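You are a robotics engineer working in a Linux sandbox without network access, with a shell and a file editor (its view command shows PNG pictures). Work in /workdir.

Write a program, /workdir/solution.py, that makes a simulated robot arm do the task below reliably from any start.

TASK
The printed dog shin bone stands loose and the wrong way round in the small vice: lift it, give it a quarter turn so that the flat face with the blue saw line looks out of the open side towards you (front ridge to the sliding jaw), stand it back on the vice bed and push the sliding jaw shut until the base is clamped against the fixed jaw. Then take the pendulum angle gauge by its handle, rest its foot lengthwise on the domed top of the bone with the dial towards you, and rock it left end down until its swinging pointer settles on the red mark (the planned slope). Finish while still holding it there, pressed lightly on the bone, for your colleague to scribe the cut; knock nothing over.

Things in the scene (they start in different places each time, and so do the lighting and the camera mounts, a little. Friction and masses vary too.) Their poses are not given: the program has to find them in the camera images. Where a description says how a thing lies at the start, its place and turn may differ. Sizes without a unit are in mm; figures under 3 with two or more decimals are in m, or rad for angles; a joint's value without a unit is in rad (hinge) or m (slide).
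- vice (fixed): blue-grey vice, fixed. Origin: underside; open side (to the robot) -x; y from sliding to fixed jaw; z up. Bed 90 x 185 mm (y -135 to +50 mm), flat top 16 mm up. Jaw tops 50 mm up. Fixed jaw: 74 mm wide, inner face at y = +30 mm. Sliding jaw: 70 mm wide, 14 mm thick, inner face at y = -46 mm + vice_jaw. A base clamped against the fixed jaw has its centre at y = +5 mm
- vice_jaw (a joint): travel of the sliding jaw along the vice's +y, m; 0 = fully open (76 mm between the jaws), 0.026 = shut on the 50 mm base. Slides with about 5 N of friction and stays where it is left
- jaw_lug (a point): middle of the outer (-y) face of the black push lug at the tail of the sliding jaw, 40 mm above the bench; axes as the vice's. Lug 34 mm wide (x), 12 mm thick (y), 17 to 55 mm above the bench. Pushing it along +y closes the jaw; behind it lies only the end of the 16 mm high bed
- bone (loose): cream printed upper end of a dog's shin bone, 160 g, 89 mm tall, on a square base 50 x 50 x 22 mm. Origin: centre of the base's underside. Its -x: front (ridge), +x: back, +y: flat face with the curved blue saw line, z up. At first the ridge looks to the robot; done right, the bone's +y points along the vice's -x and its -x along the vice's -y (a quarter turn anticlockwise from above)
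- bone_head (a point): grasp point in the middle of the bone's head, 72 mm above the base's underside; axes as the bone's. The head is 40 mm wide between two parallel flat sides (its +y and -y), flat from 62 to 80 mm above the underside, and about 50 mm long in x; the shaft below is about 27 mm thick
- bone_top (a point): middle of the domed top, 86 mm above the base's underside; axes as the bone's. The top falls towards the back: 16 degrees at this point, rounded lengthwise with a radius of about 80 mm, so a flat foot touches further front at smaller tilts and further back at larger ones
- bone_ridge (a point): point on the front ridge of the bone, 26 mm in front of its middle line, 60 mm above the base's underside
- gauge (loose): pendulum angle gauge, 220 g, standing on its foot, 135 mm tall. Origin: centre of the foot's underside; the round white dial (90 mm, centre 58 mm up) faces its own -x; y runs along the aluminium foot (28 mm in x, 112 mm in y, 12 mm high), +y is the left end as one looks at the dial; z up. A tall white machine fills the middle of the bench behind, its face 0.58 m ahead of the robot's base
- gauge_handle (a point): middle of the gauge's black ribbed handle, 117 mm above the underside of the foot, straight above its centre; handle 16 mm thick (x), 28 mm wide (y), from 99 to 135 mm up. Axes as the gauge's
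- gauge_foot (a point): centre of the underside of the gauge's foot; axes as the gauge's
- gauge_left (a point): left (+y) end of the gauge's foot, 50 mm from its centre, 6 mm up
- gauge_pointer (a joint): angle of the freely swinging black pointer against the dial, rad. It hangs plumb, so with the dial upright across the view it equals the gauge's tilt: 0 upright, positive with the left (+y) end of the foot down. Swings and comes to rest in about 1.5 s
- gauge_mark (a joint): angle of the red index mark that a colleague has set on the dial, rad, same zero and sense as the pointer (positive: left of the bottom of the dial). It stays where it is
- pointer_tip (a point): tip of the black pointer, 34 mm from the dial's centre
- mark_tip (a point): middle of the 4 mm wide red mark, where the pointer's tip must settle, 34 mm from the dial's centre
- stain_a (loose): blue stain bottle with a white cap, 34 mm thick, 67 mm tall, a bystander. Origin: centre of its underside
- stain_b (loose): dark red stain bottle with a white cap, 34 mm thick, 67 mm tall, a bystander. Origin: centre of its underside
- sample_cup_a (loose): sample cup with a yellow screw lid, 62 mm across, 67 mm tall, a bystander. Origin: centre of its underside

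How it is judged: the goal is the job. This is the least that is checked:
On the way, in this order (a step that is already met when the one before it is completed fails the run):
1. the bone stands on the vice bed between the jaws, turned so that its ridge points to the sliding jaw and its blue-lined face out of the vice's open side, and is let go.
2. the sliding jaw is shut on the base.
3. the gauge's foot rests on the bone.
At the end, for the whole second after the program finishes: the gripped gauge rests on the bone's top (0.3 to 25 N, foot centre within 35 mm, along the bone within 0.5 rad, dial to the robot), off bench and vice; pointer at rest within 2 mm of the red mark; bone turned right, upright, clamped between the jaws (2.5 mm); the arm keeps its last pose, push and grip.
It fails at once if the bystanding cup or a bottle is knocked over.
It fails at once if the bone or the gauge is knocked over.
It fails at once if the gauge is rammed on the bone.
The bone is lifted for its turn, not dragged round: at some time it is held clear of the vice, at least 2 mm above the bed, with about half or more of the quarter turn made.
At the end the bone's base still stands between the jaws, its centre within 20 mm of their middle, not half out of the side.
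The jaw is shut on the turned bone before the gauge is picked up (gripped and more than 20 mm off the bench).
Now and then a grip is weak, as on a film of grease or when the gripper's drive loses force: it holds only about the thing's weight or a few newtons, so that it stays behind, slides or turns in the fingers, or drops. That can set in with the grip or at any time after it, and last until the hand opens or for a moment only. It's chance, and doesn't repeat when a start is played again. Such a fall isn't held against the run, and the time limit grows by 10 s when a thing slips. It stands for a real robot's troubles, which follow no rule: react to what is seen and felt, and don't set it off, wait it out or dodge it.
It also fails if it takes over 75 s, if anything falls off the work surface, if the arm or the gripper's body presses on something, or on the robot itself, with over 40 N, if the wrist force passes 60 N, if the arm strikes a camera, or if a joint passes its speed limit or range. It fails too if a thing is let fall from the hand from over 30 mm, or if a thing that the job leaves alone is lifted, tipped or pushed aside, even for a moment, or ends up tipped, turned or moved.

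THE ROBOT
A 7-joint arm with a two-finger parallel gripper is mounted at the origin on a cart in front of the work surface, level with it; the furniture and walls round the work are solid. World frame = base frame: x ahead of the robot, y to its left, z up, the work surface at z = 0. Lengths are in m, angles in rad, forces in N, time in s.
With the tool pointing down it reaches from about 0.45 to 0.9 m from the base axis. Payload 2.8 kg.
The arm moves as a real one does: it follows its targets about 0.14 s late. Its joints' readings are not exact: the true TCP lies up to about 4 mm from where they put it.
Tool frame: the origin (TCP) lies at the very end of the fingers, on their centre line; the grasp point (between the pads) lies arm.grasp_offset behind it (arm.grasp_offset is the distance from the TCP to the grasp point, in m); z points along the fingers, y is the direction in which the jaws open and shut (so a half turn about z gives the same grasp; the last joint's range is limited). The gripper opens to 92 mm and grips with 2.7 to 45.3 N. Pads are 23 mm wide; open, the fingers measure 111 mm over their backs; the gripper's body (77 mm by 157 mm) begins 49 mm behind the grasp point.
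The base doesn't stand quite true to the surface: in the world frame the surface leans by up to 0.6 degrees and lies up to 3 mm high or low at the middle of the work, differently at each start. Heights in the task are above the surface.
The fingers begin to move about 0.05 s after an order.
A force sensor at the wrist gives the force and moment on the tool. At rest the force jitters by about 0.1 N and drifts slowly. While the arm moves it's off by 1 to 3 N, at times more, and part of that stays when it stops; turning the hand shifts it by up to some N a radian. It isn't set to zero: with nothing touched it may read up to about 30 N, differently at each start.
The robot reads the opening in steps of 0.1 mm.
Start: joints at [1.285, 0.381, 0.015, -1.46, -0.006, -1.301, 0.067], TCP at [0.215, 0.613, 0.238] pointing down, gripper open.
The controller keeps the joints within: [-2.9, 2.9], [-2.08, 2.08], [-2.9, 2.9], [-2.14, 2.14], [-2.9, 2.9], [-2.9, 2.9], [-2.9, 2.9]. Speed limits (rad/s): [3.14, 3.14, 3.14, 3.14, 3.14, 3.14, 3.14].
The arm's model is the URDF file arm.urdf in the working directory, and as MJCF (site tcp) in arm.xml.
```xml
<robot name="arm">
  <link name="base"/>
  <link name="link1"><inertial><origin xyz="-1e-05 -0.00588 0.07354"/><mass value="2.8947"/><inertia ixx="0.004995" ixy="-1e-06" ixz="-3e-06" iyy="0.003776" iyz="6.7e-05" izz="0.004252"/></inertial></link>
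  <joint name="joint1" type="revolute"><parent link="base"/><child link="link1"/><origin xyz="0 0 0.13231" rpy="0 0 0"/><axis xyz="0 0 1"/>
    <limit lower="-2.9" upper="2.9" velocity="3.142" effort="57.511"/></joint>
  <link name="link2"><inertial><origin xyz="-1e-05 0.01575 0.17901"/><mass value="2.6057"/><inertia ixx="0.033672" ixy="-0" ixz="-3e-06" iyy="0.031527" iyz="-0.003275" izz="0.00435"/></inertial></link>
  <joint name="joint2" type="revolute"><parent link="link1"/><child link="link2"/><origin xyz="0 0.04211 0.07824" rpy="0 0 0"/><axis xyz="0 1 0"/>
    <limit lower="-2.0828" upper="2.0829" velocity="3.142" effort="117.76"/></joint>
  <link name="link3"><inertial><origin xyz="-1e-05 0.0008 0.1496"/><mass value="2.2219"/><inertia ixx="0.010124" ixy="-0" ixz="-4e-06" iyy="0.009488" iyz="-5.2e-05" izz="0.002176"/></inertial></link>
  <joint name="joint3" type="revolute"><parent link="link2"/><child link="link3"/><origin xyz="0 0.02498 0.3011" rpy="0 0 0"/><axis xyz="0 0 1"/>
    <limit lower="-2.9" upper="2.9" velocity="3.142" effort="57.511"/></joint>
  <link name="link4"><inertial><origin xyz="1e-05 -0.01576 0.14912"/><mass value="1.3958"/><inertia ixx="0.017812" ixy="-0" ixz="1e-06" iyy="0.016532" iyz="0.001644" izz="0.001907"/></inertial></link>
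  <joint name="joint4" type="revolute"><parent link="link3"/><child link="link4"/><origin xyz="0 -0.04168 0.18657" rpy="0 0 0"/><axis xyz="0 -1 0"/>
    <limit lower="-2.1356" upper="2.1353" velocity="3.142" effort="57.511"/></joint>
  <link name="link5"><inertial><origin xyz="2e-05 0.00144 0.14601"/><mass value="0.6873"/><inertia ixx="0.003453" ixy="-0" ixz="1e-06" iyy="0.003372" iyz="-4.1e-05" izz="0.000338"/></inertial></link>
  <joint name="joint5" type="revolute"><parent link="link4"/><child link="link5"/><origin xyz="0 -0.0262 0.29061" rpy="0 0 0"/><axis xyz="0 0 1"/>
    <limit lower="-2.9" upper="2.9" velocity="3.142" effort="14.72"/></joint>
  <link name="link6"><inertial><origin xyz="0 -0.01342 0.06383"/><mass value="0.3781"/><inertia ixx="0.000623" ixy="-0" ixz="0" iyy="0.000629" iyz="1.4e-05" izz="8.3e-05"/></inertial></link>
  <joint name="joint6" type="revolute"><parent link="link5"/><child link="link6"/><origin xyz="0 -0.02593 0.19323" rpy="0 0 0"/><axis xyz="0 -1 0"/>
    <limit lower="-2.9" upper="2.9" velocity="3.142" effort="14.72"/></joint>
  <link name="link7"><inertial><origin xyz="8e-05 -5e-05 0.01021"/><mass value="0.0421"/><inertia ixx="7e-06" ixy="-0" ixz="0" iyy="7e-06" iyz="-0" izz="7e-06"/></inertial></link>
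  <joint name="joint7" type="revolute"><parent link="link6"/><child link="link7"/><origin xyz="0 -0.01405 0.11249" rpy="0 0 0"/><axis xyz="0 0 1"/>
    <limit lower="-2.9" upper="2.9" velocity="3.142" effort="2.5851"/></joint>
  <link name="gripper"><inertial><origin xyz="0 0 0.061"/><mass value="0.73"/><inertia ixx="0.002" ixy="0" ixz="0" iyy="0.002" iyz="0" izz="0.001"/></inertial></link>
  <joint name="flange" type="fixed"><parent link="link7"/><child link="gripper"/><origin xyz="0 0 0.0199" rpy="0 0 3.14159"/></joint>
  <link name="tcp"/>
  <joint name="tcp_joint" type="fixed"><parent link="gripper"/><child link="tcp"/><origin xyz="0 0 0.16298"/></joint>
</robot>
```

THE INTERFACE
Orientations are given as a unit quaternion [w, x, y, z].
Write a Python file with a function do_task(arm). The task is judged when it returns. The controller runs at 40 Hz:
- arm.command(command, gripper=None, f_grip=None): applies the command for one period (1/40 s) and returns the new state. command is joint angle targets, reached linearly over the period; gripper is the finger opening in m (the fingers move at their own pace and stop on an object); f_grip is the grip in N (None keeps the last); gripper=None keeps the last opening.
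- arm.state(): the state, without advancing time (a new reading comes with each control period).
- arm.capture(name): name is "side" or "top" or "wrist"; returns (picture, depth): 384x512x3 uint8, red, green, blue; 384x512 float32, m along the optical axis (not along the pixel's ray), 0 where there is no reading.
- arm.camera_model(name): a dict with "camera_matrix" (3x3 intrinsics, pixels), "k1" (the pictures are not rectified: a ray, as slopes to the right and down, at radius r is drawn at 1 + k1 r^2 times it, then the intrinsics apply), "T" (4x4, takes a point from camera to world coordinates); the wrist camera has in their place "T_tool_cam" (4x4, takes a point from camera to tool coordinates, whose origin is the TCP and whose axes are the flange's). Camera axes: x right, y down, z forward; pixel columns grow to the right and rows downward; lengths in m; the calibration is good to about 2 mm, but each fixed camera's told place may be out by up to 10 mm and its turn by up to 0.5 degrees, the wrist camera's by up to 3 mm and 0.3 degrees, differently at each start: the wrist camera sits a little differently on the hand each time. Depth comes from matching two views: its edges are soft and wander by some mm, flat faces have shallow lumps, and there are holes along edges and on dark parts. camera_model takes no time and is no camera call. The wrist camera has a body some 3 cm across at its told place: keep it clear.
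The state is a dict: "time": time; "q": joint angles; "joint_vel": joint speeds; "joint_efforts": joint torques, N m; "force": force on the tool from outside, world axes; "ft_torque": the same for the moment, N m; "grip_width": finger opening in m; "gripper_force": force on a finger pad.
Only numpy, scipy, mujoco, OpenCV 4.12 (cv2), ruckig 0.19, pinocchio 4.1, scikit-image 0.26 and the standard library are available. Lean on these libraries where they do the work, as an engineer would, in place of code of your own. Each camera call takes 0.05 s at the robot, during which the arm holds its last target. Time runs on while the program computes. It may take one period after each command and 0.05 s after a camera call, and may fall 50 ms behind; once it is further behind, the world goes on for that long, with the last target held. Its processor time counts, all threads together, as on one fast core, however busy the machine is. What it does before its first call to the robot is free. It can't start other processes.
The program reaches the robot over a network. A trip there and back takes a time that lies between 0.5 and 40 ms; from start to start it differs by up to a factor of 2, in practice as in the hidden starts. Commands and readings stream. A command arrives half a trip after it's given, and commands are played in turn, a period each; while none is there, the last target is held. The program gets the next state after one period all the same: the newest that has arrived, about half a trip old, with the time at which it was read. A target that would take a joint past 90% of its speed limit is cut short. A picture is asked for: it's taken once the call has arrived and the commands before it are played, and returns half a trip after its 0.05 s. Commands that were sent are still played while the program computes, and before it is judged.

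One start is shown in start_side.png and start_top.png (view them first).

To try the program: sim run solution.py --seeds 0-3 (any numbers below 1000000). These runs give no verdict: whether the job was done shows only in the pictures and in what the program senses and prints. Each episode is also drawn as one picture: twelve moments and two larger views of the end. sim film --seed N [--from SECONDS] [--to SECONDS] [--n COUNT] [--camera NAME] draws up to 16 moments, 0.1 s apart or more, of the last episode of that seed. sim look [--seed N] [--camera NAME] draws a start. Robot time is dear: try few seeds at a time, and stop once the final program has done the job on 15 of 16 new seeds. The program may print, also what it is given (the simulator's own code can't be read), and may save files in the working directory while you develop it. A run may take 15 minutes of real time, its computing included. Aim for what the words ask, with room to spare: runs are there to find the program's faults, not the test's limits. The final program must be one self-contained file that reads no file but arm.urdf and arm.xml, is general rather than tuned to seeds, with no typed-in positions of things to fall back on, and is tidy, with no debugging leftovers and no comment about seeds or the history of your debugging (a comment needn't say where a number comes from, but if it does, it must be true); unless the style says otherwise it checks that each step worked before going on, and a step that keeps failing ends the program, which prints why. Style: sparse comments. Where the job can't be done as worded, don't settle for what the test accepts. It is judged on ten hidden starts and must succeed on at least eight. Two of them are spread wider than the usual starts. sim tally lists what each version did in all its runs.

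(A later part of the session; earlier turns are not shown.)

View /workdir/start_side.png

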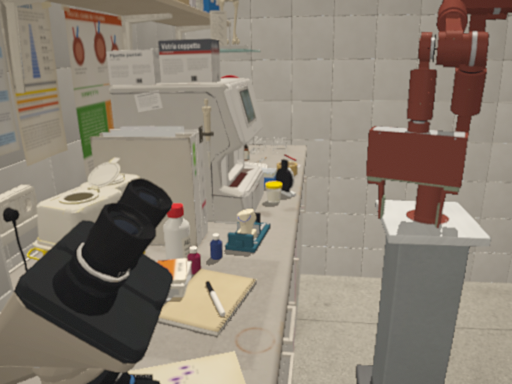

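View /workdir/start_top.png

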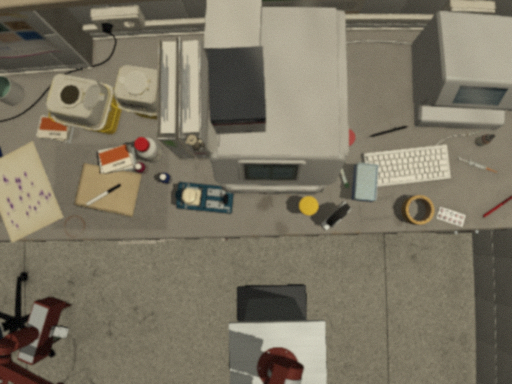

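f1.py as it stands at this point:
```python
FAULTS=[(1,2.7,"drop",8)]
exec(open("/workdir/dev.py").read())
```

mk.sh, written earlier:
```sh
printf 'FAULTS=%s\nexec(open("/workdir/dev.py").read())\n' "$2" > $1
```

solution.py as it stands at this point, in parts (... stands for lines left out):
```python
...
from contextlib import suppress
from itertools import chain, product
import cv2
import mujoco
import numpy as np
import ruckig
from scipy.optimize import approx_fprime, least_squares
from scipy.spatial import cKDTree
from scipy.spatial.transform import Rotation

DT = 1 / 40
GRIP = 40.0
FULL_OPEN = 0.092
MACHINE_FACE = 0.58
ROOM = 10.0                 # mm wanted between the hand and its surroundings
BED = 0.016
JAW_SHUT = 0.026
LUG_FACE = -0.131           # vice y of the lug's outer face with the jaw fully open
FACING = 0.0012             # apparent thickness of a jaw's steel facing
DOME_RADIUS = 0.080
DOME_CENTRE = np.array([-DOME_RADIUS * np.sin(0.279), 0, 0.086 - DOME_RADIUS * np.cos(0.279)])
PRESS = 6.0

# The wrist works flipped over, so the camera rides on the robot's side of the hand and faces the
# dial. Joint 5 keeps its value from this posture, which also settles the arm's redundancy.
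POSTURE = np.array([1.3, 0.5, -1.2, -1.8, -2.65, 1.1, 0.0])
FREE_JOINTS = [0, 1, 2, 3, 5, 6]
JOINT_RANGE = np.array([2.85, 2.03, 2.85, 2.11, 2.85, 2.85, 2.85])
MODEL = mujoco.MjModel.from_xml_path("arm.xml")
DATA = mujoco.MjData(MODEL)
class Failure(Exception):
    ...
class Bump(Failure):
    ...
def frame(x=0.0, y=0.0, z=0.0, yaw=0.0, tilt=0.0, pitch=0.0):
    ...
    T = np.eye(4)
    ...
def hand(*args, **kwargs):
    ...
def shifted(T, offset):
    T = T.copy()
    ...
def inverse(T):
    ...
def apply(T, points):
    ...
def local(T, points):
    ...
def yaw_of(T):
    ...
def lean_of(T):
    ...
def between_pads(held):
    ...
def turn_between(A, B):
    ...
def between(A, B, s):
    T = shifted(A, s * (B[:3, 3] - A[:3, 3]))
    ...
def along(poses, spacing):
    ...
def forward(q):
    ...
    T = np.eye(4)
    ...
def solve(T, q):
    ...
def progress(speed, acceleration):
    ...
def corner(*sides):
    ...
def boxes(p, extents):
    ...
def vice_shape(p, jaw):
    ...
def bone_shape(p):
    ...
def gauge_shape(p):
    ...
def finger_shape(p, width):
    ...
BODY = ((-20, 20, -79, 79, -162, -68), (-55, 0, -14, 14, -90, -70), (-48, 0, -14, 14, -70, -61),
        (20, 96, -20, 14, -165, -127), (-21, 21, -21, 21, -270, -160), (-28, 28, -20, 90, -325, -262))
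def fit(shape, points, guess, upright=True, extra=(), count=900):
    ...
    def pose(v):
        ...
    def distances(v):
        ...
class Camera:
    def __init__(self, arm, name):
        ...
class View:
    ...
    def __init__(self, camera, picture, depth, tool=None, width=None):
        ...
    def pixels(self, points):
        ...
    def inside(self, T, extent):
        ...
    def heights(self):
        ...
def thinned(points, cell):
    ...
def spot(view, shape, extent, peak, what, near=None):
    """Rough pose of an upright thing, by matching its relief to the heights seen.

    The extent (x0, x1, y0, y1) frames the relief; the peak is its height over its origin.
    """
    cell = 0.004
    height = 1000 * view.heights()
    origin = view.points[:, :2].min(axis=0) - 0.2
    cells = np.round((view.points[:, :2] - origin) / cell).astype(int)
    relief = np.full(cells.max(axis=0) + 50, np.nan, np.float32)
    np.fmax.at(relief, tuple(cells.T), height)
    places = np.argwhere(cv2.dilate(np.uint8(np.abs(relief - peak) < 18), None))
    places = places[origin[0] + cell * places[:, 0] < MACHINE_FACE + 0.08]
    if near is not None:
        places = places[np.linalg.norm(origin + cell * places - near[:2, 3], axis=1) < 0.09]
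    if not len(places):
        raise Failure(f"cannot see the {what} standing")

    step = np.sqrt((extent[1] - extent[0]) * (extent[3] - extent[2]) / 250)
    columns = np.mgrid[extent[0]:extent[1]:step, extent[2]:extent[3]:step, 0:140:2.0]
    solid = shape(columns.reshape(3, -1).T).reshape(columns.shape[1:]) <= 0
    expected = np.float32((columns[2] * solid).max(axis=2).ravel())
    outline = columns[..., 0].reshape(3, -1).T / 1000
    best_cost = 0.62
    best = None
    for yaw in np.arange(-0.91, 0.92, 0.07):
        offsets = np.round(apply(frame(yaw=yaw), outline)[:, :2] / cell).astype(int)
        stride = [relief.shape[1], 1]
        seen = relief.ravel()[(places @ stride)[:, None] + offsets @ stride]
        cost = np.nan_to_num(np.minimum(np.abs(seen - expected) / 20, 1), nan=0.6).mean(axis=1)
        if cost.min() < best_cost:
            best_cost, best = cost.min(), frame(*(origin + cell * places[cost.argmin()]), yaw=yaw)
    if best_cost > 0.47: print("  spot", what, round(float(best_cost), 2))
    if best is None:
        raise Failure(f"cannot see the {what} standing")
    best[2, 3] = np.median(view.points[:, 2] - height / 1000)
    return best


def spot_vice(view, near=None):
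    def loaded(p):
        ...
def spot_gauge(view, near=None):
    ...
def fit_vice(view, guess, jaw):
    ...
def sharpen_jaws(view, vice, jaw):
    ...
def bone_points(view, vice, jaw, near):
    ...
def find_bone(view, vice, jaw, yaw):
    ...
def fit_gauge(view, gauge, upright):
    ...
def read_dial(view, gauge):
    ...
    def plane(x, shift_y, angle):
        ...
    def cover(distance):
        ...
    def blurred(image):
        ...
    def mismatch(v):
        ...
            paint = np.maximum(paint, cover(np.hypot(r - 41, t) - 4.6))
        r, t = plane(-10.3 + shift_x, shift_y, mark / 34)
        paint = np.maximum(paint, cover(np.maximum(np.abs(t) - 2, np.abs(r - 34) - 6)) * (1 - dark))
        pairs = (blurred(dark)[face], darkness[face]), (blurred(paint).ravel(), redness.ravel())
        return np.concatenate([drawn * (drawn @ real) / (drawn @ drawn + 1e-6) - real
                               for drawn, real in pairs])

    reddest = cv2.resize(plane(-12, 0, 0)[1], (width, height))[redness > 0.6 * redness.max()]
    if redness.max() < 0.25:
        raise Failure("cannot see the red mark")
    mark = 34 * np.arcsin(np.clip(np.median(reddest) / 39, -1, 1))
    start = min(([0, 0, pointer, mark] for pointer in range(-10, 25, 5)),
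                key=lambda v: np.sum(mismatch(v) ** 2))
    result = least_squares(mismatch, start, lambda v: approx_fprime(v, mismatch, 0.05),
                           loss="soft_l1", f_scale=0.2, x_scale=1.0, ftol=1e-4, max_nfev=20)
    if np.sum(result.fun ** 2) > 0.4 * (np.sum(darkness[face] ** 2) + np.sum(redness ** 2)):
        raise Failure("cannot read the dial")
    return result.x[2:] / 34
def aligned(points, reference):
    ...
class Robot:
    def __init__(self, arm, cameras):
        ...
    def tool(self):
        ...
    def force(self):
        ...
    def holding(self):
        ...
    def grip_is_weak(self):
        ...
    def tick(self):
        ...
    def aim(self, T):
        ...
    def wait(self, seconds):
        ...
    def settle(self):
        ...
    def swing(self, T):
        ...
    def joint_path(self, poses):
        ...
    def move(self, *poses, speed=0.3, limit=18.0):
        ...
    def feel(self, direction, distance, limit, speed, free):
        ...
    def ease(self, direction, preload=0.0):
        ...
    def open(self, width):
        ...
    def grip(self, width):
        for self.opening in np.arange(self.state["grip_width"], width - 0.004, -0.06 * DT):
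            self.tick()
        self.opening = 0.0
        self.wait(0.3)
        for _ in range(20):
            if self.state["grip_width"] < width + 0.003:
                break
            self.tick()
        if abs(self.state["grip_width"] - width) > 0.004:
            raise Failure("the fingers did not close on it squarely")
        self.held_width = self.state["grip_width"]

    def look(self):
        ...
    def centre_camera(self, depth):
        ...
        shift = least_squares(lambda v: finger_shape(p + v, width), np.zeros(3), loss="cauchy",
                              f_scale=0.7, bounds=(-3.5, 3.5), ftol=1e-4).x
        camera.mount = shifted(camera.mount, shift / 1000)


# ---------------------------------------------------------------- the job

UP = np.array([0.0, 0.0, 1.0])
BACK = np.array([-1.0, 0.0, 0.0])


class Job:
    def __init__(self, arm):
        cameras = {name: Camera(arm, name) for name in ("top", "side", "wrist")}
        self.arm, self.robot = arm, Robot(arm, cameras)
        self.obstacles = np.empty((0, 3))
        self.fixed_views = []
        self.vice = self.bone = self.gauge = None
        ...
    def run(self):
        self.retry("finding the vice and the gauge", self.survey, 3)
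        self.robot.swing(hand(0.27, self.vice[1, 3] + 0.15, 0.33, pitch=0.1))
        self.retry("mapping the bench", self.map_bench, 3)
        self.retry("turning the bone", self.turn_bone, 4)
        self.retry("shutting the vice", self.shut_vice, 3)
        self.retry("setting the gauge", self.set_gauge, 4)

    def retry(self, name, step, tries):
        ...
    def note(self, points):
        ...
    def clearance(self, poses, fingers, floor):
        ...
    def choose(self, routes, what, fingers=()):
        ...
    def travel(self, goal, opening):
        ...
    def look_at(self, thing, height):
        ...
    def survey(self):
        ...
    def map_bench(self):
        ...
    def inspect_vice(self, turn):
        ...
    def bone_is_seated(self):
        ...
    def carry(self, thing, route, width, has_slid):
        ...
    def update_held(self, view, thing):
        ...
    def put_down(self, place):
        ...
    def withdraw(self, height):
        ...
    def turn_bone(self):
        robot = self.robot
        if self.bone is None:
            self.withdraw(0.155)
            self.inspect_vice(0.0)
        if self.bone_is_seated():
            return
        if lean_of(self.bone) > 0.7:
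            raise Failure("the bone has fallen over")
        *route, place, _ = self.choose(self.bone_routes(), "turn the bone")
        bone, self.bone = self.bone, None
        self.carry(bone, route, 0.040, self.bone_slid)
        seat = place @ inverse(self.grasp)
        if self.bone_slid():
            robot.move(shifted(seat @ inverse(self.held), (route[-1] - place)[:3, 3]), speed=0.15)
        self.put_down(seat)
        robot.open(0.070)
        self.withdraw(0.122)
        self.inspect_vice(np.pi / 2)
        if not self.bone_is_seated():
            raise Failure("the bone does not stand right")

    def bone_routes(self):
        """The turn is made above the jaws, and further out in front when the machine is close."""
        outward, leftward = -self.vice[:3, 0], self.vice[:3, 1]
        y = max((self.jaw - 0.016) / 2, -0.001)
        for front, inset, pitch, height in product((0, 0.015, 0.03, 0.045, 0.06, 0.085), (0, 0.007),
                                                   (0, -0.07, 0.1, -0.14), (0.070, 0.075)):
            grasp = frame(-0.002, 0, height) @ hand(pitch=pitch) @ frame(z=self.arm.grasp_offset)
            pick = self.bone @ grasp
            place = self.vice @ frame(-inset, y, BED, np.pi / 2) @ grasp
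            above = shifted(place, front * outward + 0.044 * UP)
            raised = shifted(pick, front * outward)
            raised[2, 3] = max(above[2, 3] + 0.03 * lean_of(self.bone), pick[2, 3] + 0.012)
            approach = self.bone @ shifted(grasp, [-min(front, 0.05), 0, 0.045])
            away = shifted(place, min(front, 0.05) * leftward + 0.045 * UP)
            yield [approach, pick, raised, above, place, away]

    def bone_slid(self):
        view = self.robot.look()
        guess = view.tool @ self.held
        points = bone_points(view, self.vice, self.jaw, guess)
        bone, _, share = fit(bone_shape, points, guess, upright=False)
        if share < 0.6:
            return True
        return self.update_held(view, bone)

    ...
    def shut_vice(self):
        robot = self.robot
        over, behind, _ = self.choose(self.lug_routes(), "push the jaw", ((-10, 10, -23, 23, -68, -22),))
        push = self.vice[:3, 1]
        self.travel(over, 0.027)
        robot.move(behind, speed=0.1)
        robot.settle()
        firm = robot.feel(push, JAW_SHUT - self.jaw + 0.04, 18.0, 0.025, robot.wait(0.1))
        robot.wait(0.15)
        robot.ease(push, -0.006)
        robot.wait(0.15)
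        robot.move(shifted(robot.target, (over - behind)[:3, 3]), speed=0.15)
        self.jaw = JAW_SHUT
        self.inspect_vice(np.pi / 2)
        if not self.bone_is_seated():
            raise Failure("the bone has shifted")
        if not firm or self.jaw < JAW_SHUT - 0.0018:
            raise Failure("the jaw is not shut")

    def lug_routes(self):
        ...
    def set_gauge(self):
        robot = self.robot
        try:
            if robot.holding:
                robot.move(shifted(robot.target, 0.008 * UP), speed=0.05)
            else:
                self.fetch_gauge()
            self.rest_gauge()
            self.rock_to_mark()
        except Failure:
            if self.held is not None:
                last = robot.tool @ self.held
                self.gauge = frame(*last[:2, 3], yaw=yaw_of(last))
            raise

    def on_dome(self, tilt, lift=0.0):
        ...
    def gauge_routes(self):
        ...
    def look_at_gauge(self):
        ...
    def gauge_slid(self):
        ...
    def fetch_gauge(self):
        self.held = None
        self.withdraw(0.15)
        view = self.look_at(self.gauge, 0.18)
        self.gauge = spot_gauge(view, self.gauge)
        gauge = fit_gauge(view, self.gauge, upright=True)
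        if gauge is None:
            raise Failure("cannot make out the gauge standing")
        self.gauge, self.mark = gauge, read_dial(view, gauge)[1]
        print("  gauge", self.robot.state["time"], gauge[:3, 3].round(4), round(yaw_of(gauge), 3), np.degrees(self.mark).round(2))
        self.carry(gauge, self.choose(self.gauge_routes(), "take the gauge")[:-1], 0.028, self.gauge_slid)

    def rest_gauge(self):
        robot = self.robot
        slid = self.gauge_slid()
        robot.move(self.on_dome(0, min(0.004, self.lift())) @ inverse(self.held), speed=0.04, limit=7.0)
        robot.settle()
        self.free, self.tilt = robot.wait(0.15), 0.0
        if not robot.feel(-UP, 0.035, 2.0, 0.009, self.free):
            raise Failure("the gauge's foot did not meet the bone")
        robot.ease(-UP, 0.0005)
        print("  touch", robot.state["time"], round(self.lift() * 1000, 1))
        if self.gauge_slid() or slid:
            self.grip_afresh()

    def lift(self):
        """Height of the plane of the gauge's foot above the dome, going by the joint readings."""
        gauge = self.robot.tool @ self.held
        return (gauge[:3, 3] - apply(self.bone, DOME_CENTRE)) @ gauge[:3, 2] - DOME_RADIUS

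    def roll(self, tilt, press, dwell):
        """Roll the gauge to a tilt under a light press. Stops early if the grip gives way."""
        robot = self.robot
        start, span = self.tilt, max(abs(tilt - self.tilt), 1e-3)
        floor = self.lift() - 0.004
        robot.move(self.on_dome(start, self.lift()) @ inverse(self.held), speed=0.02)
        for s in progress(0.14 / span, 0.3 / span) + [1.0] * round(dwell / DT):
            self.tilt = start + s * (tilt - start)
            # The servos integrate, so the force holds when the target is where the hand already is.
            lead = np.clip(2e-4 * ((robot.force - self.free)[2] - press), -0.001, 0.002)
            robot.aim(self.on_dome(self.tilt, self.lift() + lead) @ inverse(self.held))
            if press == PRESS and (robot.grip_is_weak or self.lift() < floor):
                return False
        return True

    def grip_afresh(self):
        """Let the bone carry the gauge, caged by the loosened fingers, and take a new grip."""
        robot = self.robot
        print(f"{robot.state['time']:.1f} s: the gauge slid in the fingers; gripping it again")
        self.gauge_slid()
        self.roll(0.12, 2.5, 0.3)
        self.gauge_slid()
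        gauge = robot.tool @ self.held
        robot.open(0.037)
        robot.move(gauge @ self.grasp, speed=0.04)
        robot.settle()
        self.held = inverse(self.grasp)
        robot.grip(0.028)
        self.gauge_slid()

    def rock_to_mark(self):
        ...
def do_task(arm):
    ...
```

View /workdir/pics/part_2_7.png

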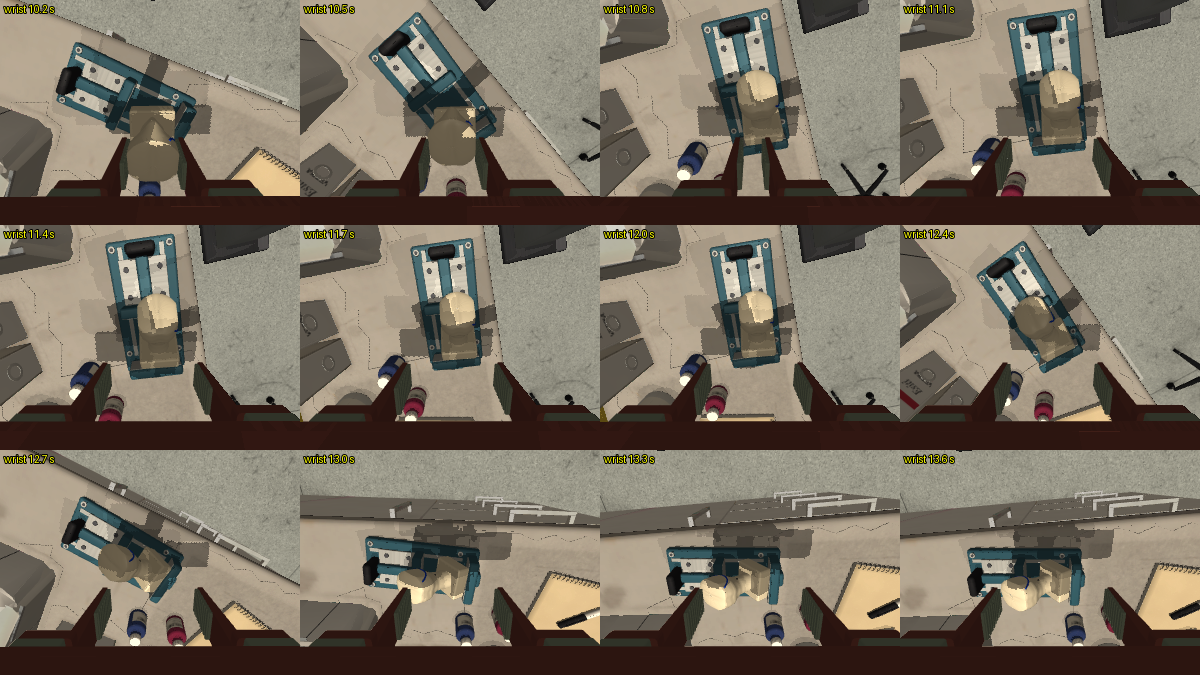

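```bash
cd /workdir && cp solution.py solution_dbg.bak && sed -n 995,1011p solution.py && cat mk.sh && cat dev.py && python3 - <<'EOF'
import re
s=open('solution.py').read()
lines=[l for l in s.split('\n') if 'print("  ' not in l]
s='\n'.join(lines)
s=s.replace('''    best_cost = 0.62
    best = None
    for yaw in np.arange(-0.91, 0.92, 0.07):
        offsets = np.round(apply(frame(yaw=yaw), outline)[:, :2] / cell).astype(int)
        stride = [relief.shape[1], 1]
''','''    stride = [relief.shape[1], 1]
    best, best_cost = None, 0.62
    for yaw in np.arange(-0.91, 0.92, 0.07):
        offsets = np.round(apply(frame(yaw=yaw), outline)[:, :2] / cell).astype(int)
''')
s=s.replace('''        if lean_of(self.bone) > 0.7:
            raise Failure("the bone has fallen over")
        *route, place, _ = self.choose(self.bone_routes(), "turn the bone")
        bone, self.bone = self.bone, None
''','''        bone, self.bone = self.bone, None
        if lean_of(bone) > 1.1:
            raise Failure("the bone has fallen over")
        *route, place, _ = self.choose(self.bone_routes(bone), "turn the bone")
''')
old=s[s.index('    def bone_routes(self):'):s.index('    def bone_slid(self):')]
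new='''    def bone_routes(self, bone):
        """The turn is made above the jaws, and further out in front when the machine is close."""
        outward, leftward = -self.vice[:3, 0], self.vice[:3, 1]
        y = max((self.jaw - 0.016) / 2, -0.001)
        nod = np.arctan2(bone[2, 0], bone[2, 2])
        for front, inset, pitch, height in product((0, 0.015, 0.03, 0.045, 0.06, 0.085), (0, 0.007),
                                                   (0, -0.07, 0.1, -0.14), (0.070, 0.075)):
            grasp = hand(-0.002, 0, height, pitch=pitch - nod / 2) @ frame(z=self.arm.grasp_offset)
            pick = bone @ grasp
            place = self.vice @ frame(-inset, y, BED, np.pi / 2) @ grasp
            above = shifted(place, front * outward + 0.044 * UP)
            raised = shifted(pick, front * outward)
            raised[2, 3] = max(above[2, 3] + 0.03 * lean_of(bone), pick[2, 3] + 0.012)
            approach = bone @ shifted(grasp, [-min(front, 0.05), 0, 0.045])
            away = shifted(place, min(front, 0.05) * leftward + 0.045 * UP)
            yield [approach, pick, raised, above, place, away]

'''
s=s.replace(old,new)
open('solution.py','w').write(s)
EOF
ls f*.py; grep -n FAULT f*.py | head -20
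```

```text
                print("  dial", robot.state["time"], np.degrees([tilt, pointer, mark]).round(2), round(pushes[-1], 1), round(self.lift() * 1000, 1))
            if robot.grip_is_weak or self.update_held(view, gauge):
                self.grip_afresh()
            elif (max(np.abs(errors)) < 0.015 + 0.004 * attempt and np.ptp(errors) < 0.01
                  and 3.5 < pushes[1] < 11 and np.ptp(pushes) < 1):
                return
            else:
                tilt += 0.7 * np.mean(errors)
        raise Failure("the pointer does not settle on the mark")


def do_task(arm):
    try:
        Job(arm).run()
        print("Done: the gauge rests on the clamped bone with its pointer on the mark.")
    except Failure as failure:
        print(f"Stopped: {failure}")
printf 'FAULTS=%s\nexec(open("/workdir/dev.py").read())\n' "$2" > $1
import pickle,glob,os,traceback
exec(open("/workdir/solution.py").read())
_do=do_task
class Tap:
    def __init__(s,a): s.a=a;s.log=[];s.shots=[];s.grasp_offset=a.grasp_offset
    def command(s,q,gripper=None,f_grip=None):
        g,f,fake=s.fault(gripper,f_grip);r=s.a.command(q,gripper=g,f_grip=f)
        if fake: r=dict(r,gripper_force=40.)
        s.log.append((np.array(q),gripper,r));return r
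    def state(s): return dict(s.a.state(),**({"gripper_force":40.} if s.faking else {}))
    n=0;closed=False;faking=False
    def fault(s,g,f):
        t=s.a.state()["time"];s.faking=False
        if g==0 and not s.closed: s.n+=1;s.t0=t;s.k=0
        s.closed=g==0
        for n,dt,kind,ticks in globals().get("FAULTS",[]):
            if s.closed and s.n==n and t>s.t0+dt:
                s.k+=1
                if s.k==1: print("  INJECT",kind,t)
                if s.k<=ticks:
                    s.faking=kind!="weak"
                    return ((0.0415 if n==1 else 0.0288) if kind=="drop" else g),(2.7 if kind!="drop" else f),s.faking
        return g,f,False
    def camera_model(s,n): return s.a.camera_model(n)
    def capture(s,n):
        c=s.a.capture(n);s.shots.append((n,c,s.a.state()));return c
def do_task(arm):
    t=Tap(arm)
    try: _do(t)
    except Exception: traceback.print_exc();print(traceback.format_exc())
    if t.log:
        f0=np.array(arm.state()["force"]);q,g,_=t.log[-1];F=[arm.command(q,g)["force"][2]-f0[2] for i in range(50)];print("after",np.round(F[4::5],1))
    k=len(glob.glob("/workdir/data/r*.pkl"));f="/workdir/data/r%03d_%d.pkl"%(k,os.getpid());print("log",f,arm.state()["time"])
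    pickle.dump(dict(log=t.log,shots=t.shots,m={n:arm.camera_model(n) for n in("top","side","wrist")}),open(f,"wb"))
f1.py
f2.py
f1.py:1:FAULTS=[(1,2.7,"drop",8)]
f2.py:1:FAULTS=[(1,4.3,"drop",3),(2,4.7,"drop",5)]
```

```bash
cd /workdir && sim run f1.py --seeds 7
```

```text
seed 7: ran (51.98 s, 0.86 s of it while the program computed)
  peaks (forces smoothed over 0.04 s; joint_speed as a share of its limit): {'wrist_N': 24.76, 'joint_speed': 0.8}
  printed:
      INJECT drop 10.4
    11.1 s, turning the bone: it fell from the fingers
    Done: the gauge rests on the clamped bone with its pointer on the mark.
    after [ 0.   0.  -0.   0.1  0.   0.1  0.1  0.1  0.1  0.1]
    log /workdir/data/r015_3127.pkl 50.6583
seed 7 drawn, picture: /workdir/pics/film_20_7.png
1 run
```

View /workdir/pics/film_20_7.png

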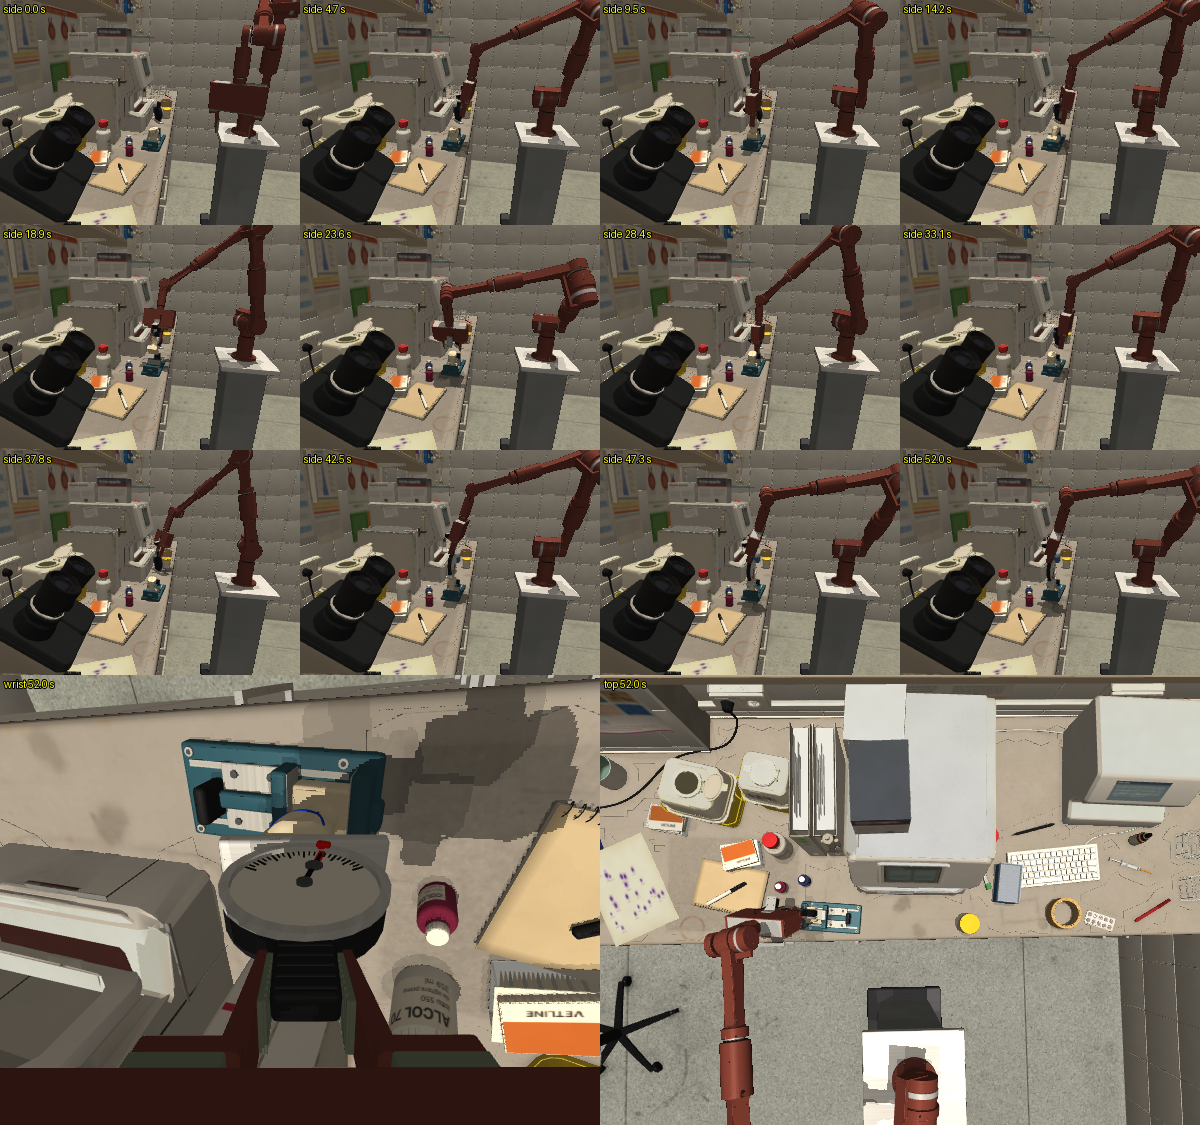

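```bash
cd /workdir && python3 - <<'EOF'
s=open('solution.py').read()
def rep(a,b):
    global s
    assert s.count(a)==1,(s.count(a),a)
    s=s.replace(a,b)
rep('''        for self.opening in np.arange(self.state["grip_width"], width - 0.004, -0.06 * DT):
            self.tick()
''','''        for opening in np.arange(self.state["grip_width"], width - 0.004, -0.06 * DT):
            self.opening = opening
            self.tick()
''')
rep('''    def roll(self, tilt, press, dwell):
        """Roll the gauge to a tilt under a light press. Stops early if the grip gives way."""''',
'''    def roll(self, tilt, press, dwell, watch_grip=True):
        """Roll the gauge to a tilt under a light press. False if the grip gave way."""''')
rep("if press == PRESS and (robot.grip_is_weak","if watch_grip and (robot.grip_is_weak")
rep("self.roll(0.12, 2.5, 0.3)","self.roll(0.12, 2.5, 0.3, watch_grip=False)")
rep('''np.ptp(pushes) < 1):
                return
''','''np.ptp(pushes) < 1):
                return np.mean(errors), pushes[1]
''')
rep('''            self.rock_to_mark()
        except''','''            return self.rock_to_mark()
        except''')
rep('''        self.retry("setting the gauge", self.set_gauge, 4)
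''','''        error, press = self.retry("setting the gauge", self.set_gauge, 4)
        print(f"Done: jaw shut by {1000 * self.jaw:.1f} mm, pointer {34 * abs(error):.1f} mm from "
              f"the mark, gauge pressed on the bone with {press:.1f} N.")
''')
rep('''        print("Done: the gauge rests on the clamped bone with its pointer on the mark.")
''','')
rep('''    reddest = cv2.resize(plane(-12, 0, 0)[1], (width, height))[redness > 0.6 * redness.max()]
    if redness.max() < 0.25:
        raise Failure("cannot see the red mark")
''','''    if redness.max() < 0.25:
        raise Failure("cannot see the red mark")
    reddest = cv2.resize(plane(-12, 0, 0)[1], (width, height))[redness > 0.6 * redness.max()]
''')
rep('''        over, behind, _ = self.choose(self.lug_routes(), "push the jaw", ((-10, 10, -23, 23, -68, -22),))
''','''        finger_roots = ((-10, 10, -23, 23, -68, -22),)
        over, behind, _ = self.choose(self.lug_routes(), "push the jaw", finger_roots)
''')
rep('''        self.carry(gauge, self.choose(self.gauge_routes(), "take the gauge")[:-1], 0.028, self.gauge_slid)
''','''        *route, _ = self.choose(self.gauge_routes(), "take the gauge")
        self.carry(gauge, route, HANDLE_WIDTH, self.gauge_slid)
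''')
rep("robot.grip(0.028)","robot.grip(HANDLE_WIDTH)")
rep("robot.open(0.037)","robot.open(HANDLE_WIDTH + 0.009)")
rep("self.carry(bone, route, 0.040, self.bone_slid)","self.carry(bone, route, HEAD_WIDTH, self.bone_slid)")
rep('''        robot.move(self.on_dome(0, min(0.004, self.lift())) @ inverse(self.held), speed=0.04, limit=7.0)
''','''        just_above = self.on_dome(0, min(0.004, self.lift()))
        robot.move(just_above @ inverse(self.held), speed=0.04, limit=7.0)
''')
rep('''GRIP = 40.0
FULL_OPEN = 0.092
''','''GRIP = 40.0                 # N
PRESS = 6.0                 # N, of the gauge on the bone
FULL_OPEN = 0.092
HEAD_WIDTH = 0.040
HANDLE_WIDTH = 0.028
''')
rep('''0.279)])
PRESS = 6.0
''','''0.279)])
UP = np.array([0.0, 0.0, 1.0])
BACK = np.array([-1.0, 0.0, 0.0])
''')
rep('''UP = np.array([0.0, 0.0, 1.0])
BACK = np.array([-1.0, 0.0, 0.0])


class Job''','''class Job''')
open('solution.py','w').write(s)
EOF
awk 'length>104{print FILENAME": "FNR": "length}' solution.py; python3 -m pyflakes solution.py 2>&1 | head; python3 -c "import ast;ast.parse(open('solution.py').read())"; grep -n "print\|seed" solution.py; sim run solution.py --seeds 100-103
```

```text
638:        print(f"Done: jaw shut by {1000 * self.jaw:.1f} mm, pointer {34 * abs(error):.1f} mm from "
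647:                print(f"{self.robot.state['time']:.1f} s, {name}: {reason}")
969:        print(f"{robot.state['time']:.1f} s: the gauge slid in the fingers; gripping it again")
1009:        print(f"Stopped: {failure}")
seed 100: ran (45.69 s, 1.0 s of it while the program computed)
  peaks (forces smoothed over 0.04 s; joint_speed as a share of its limit): {'wrist_N': 28.4, 'joint_speed': 0.81}
  printed:
    Done: jaw shut by 26.6 mm, pointer 0.3 mm from the mark, gauge pressed on the bone with 5.4 N.
seed 101: ran (43.53 s, 0.82 s of it while the program computed)
  peaks (forces smoothed over 0.04 s; joint_speed as a share of its limit): {'wrist_N': 27.43, 'joint_speed': 0.8}
  printed:
    Done: jaw shut by 26.0 mm, pointer 0.1 mm from the mark, gauge pressed on the bone with 6.0 N.
seed 102: ran (40.16 s, 0.86 s of it while the program computed)
  peaks (forces smoothed over 0.04 s; joint_speed as a share of its limit): {'wrist_N': 23.36, 'joint_speed': 0.81}
  printed:
    Done: jaw shut by 25.8 mm, pointer 0.5 mm from the mark, gauge pressed on the bone with 8.2 N.
seed 103: ran (39.54 s, 0.71 s of it while the program computed)
  peaks (forces smoothed over 0.04 s; joint_speed as a share of its limit): {'wrist_N': 21.43, 'joint_speed': 0.81}
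  printed:
    Done: jaw shut by 27.3 mm, pointer 0.0 mm from the mark, gauge pressed on the bone with 5.3 N.
seed 100 drawn, picture: /workdir/pics/film_24_100.png
seed 101 drawn, picture: /workdir/pics/film_24_101.png
seed 102 drawn, picture: /workdir/pics/film_24_102.png
seed 103 drawn, picture: /workdir/pics/film_24_103.png
4 run
```

View /workdir/pics/film_24_100.png

View /workdir/pics/film_24_101.png

View /workdir/pics/film_24_102.png

View /workdir/pics/film_24_103.png

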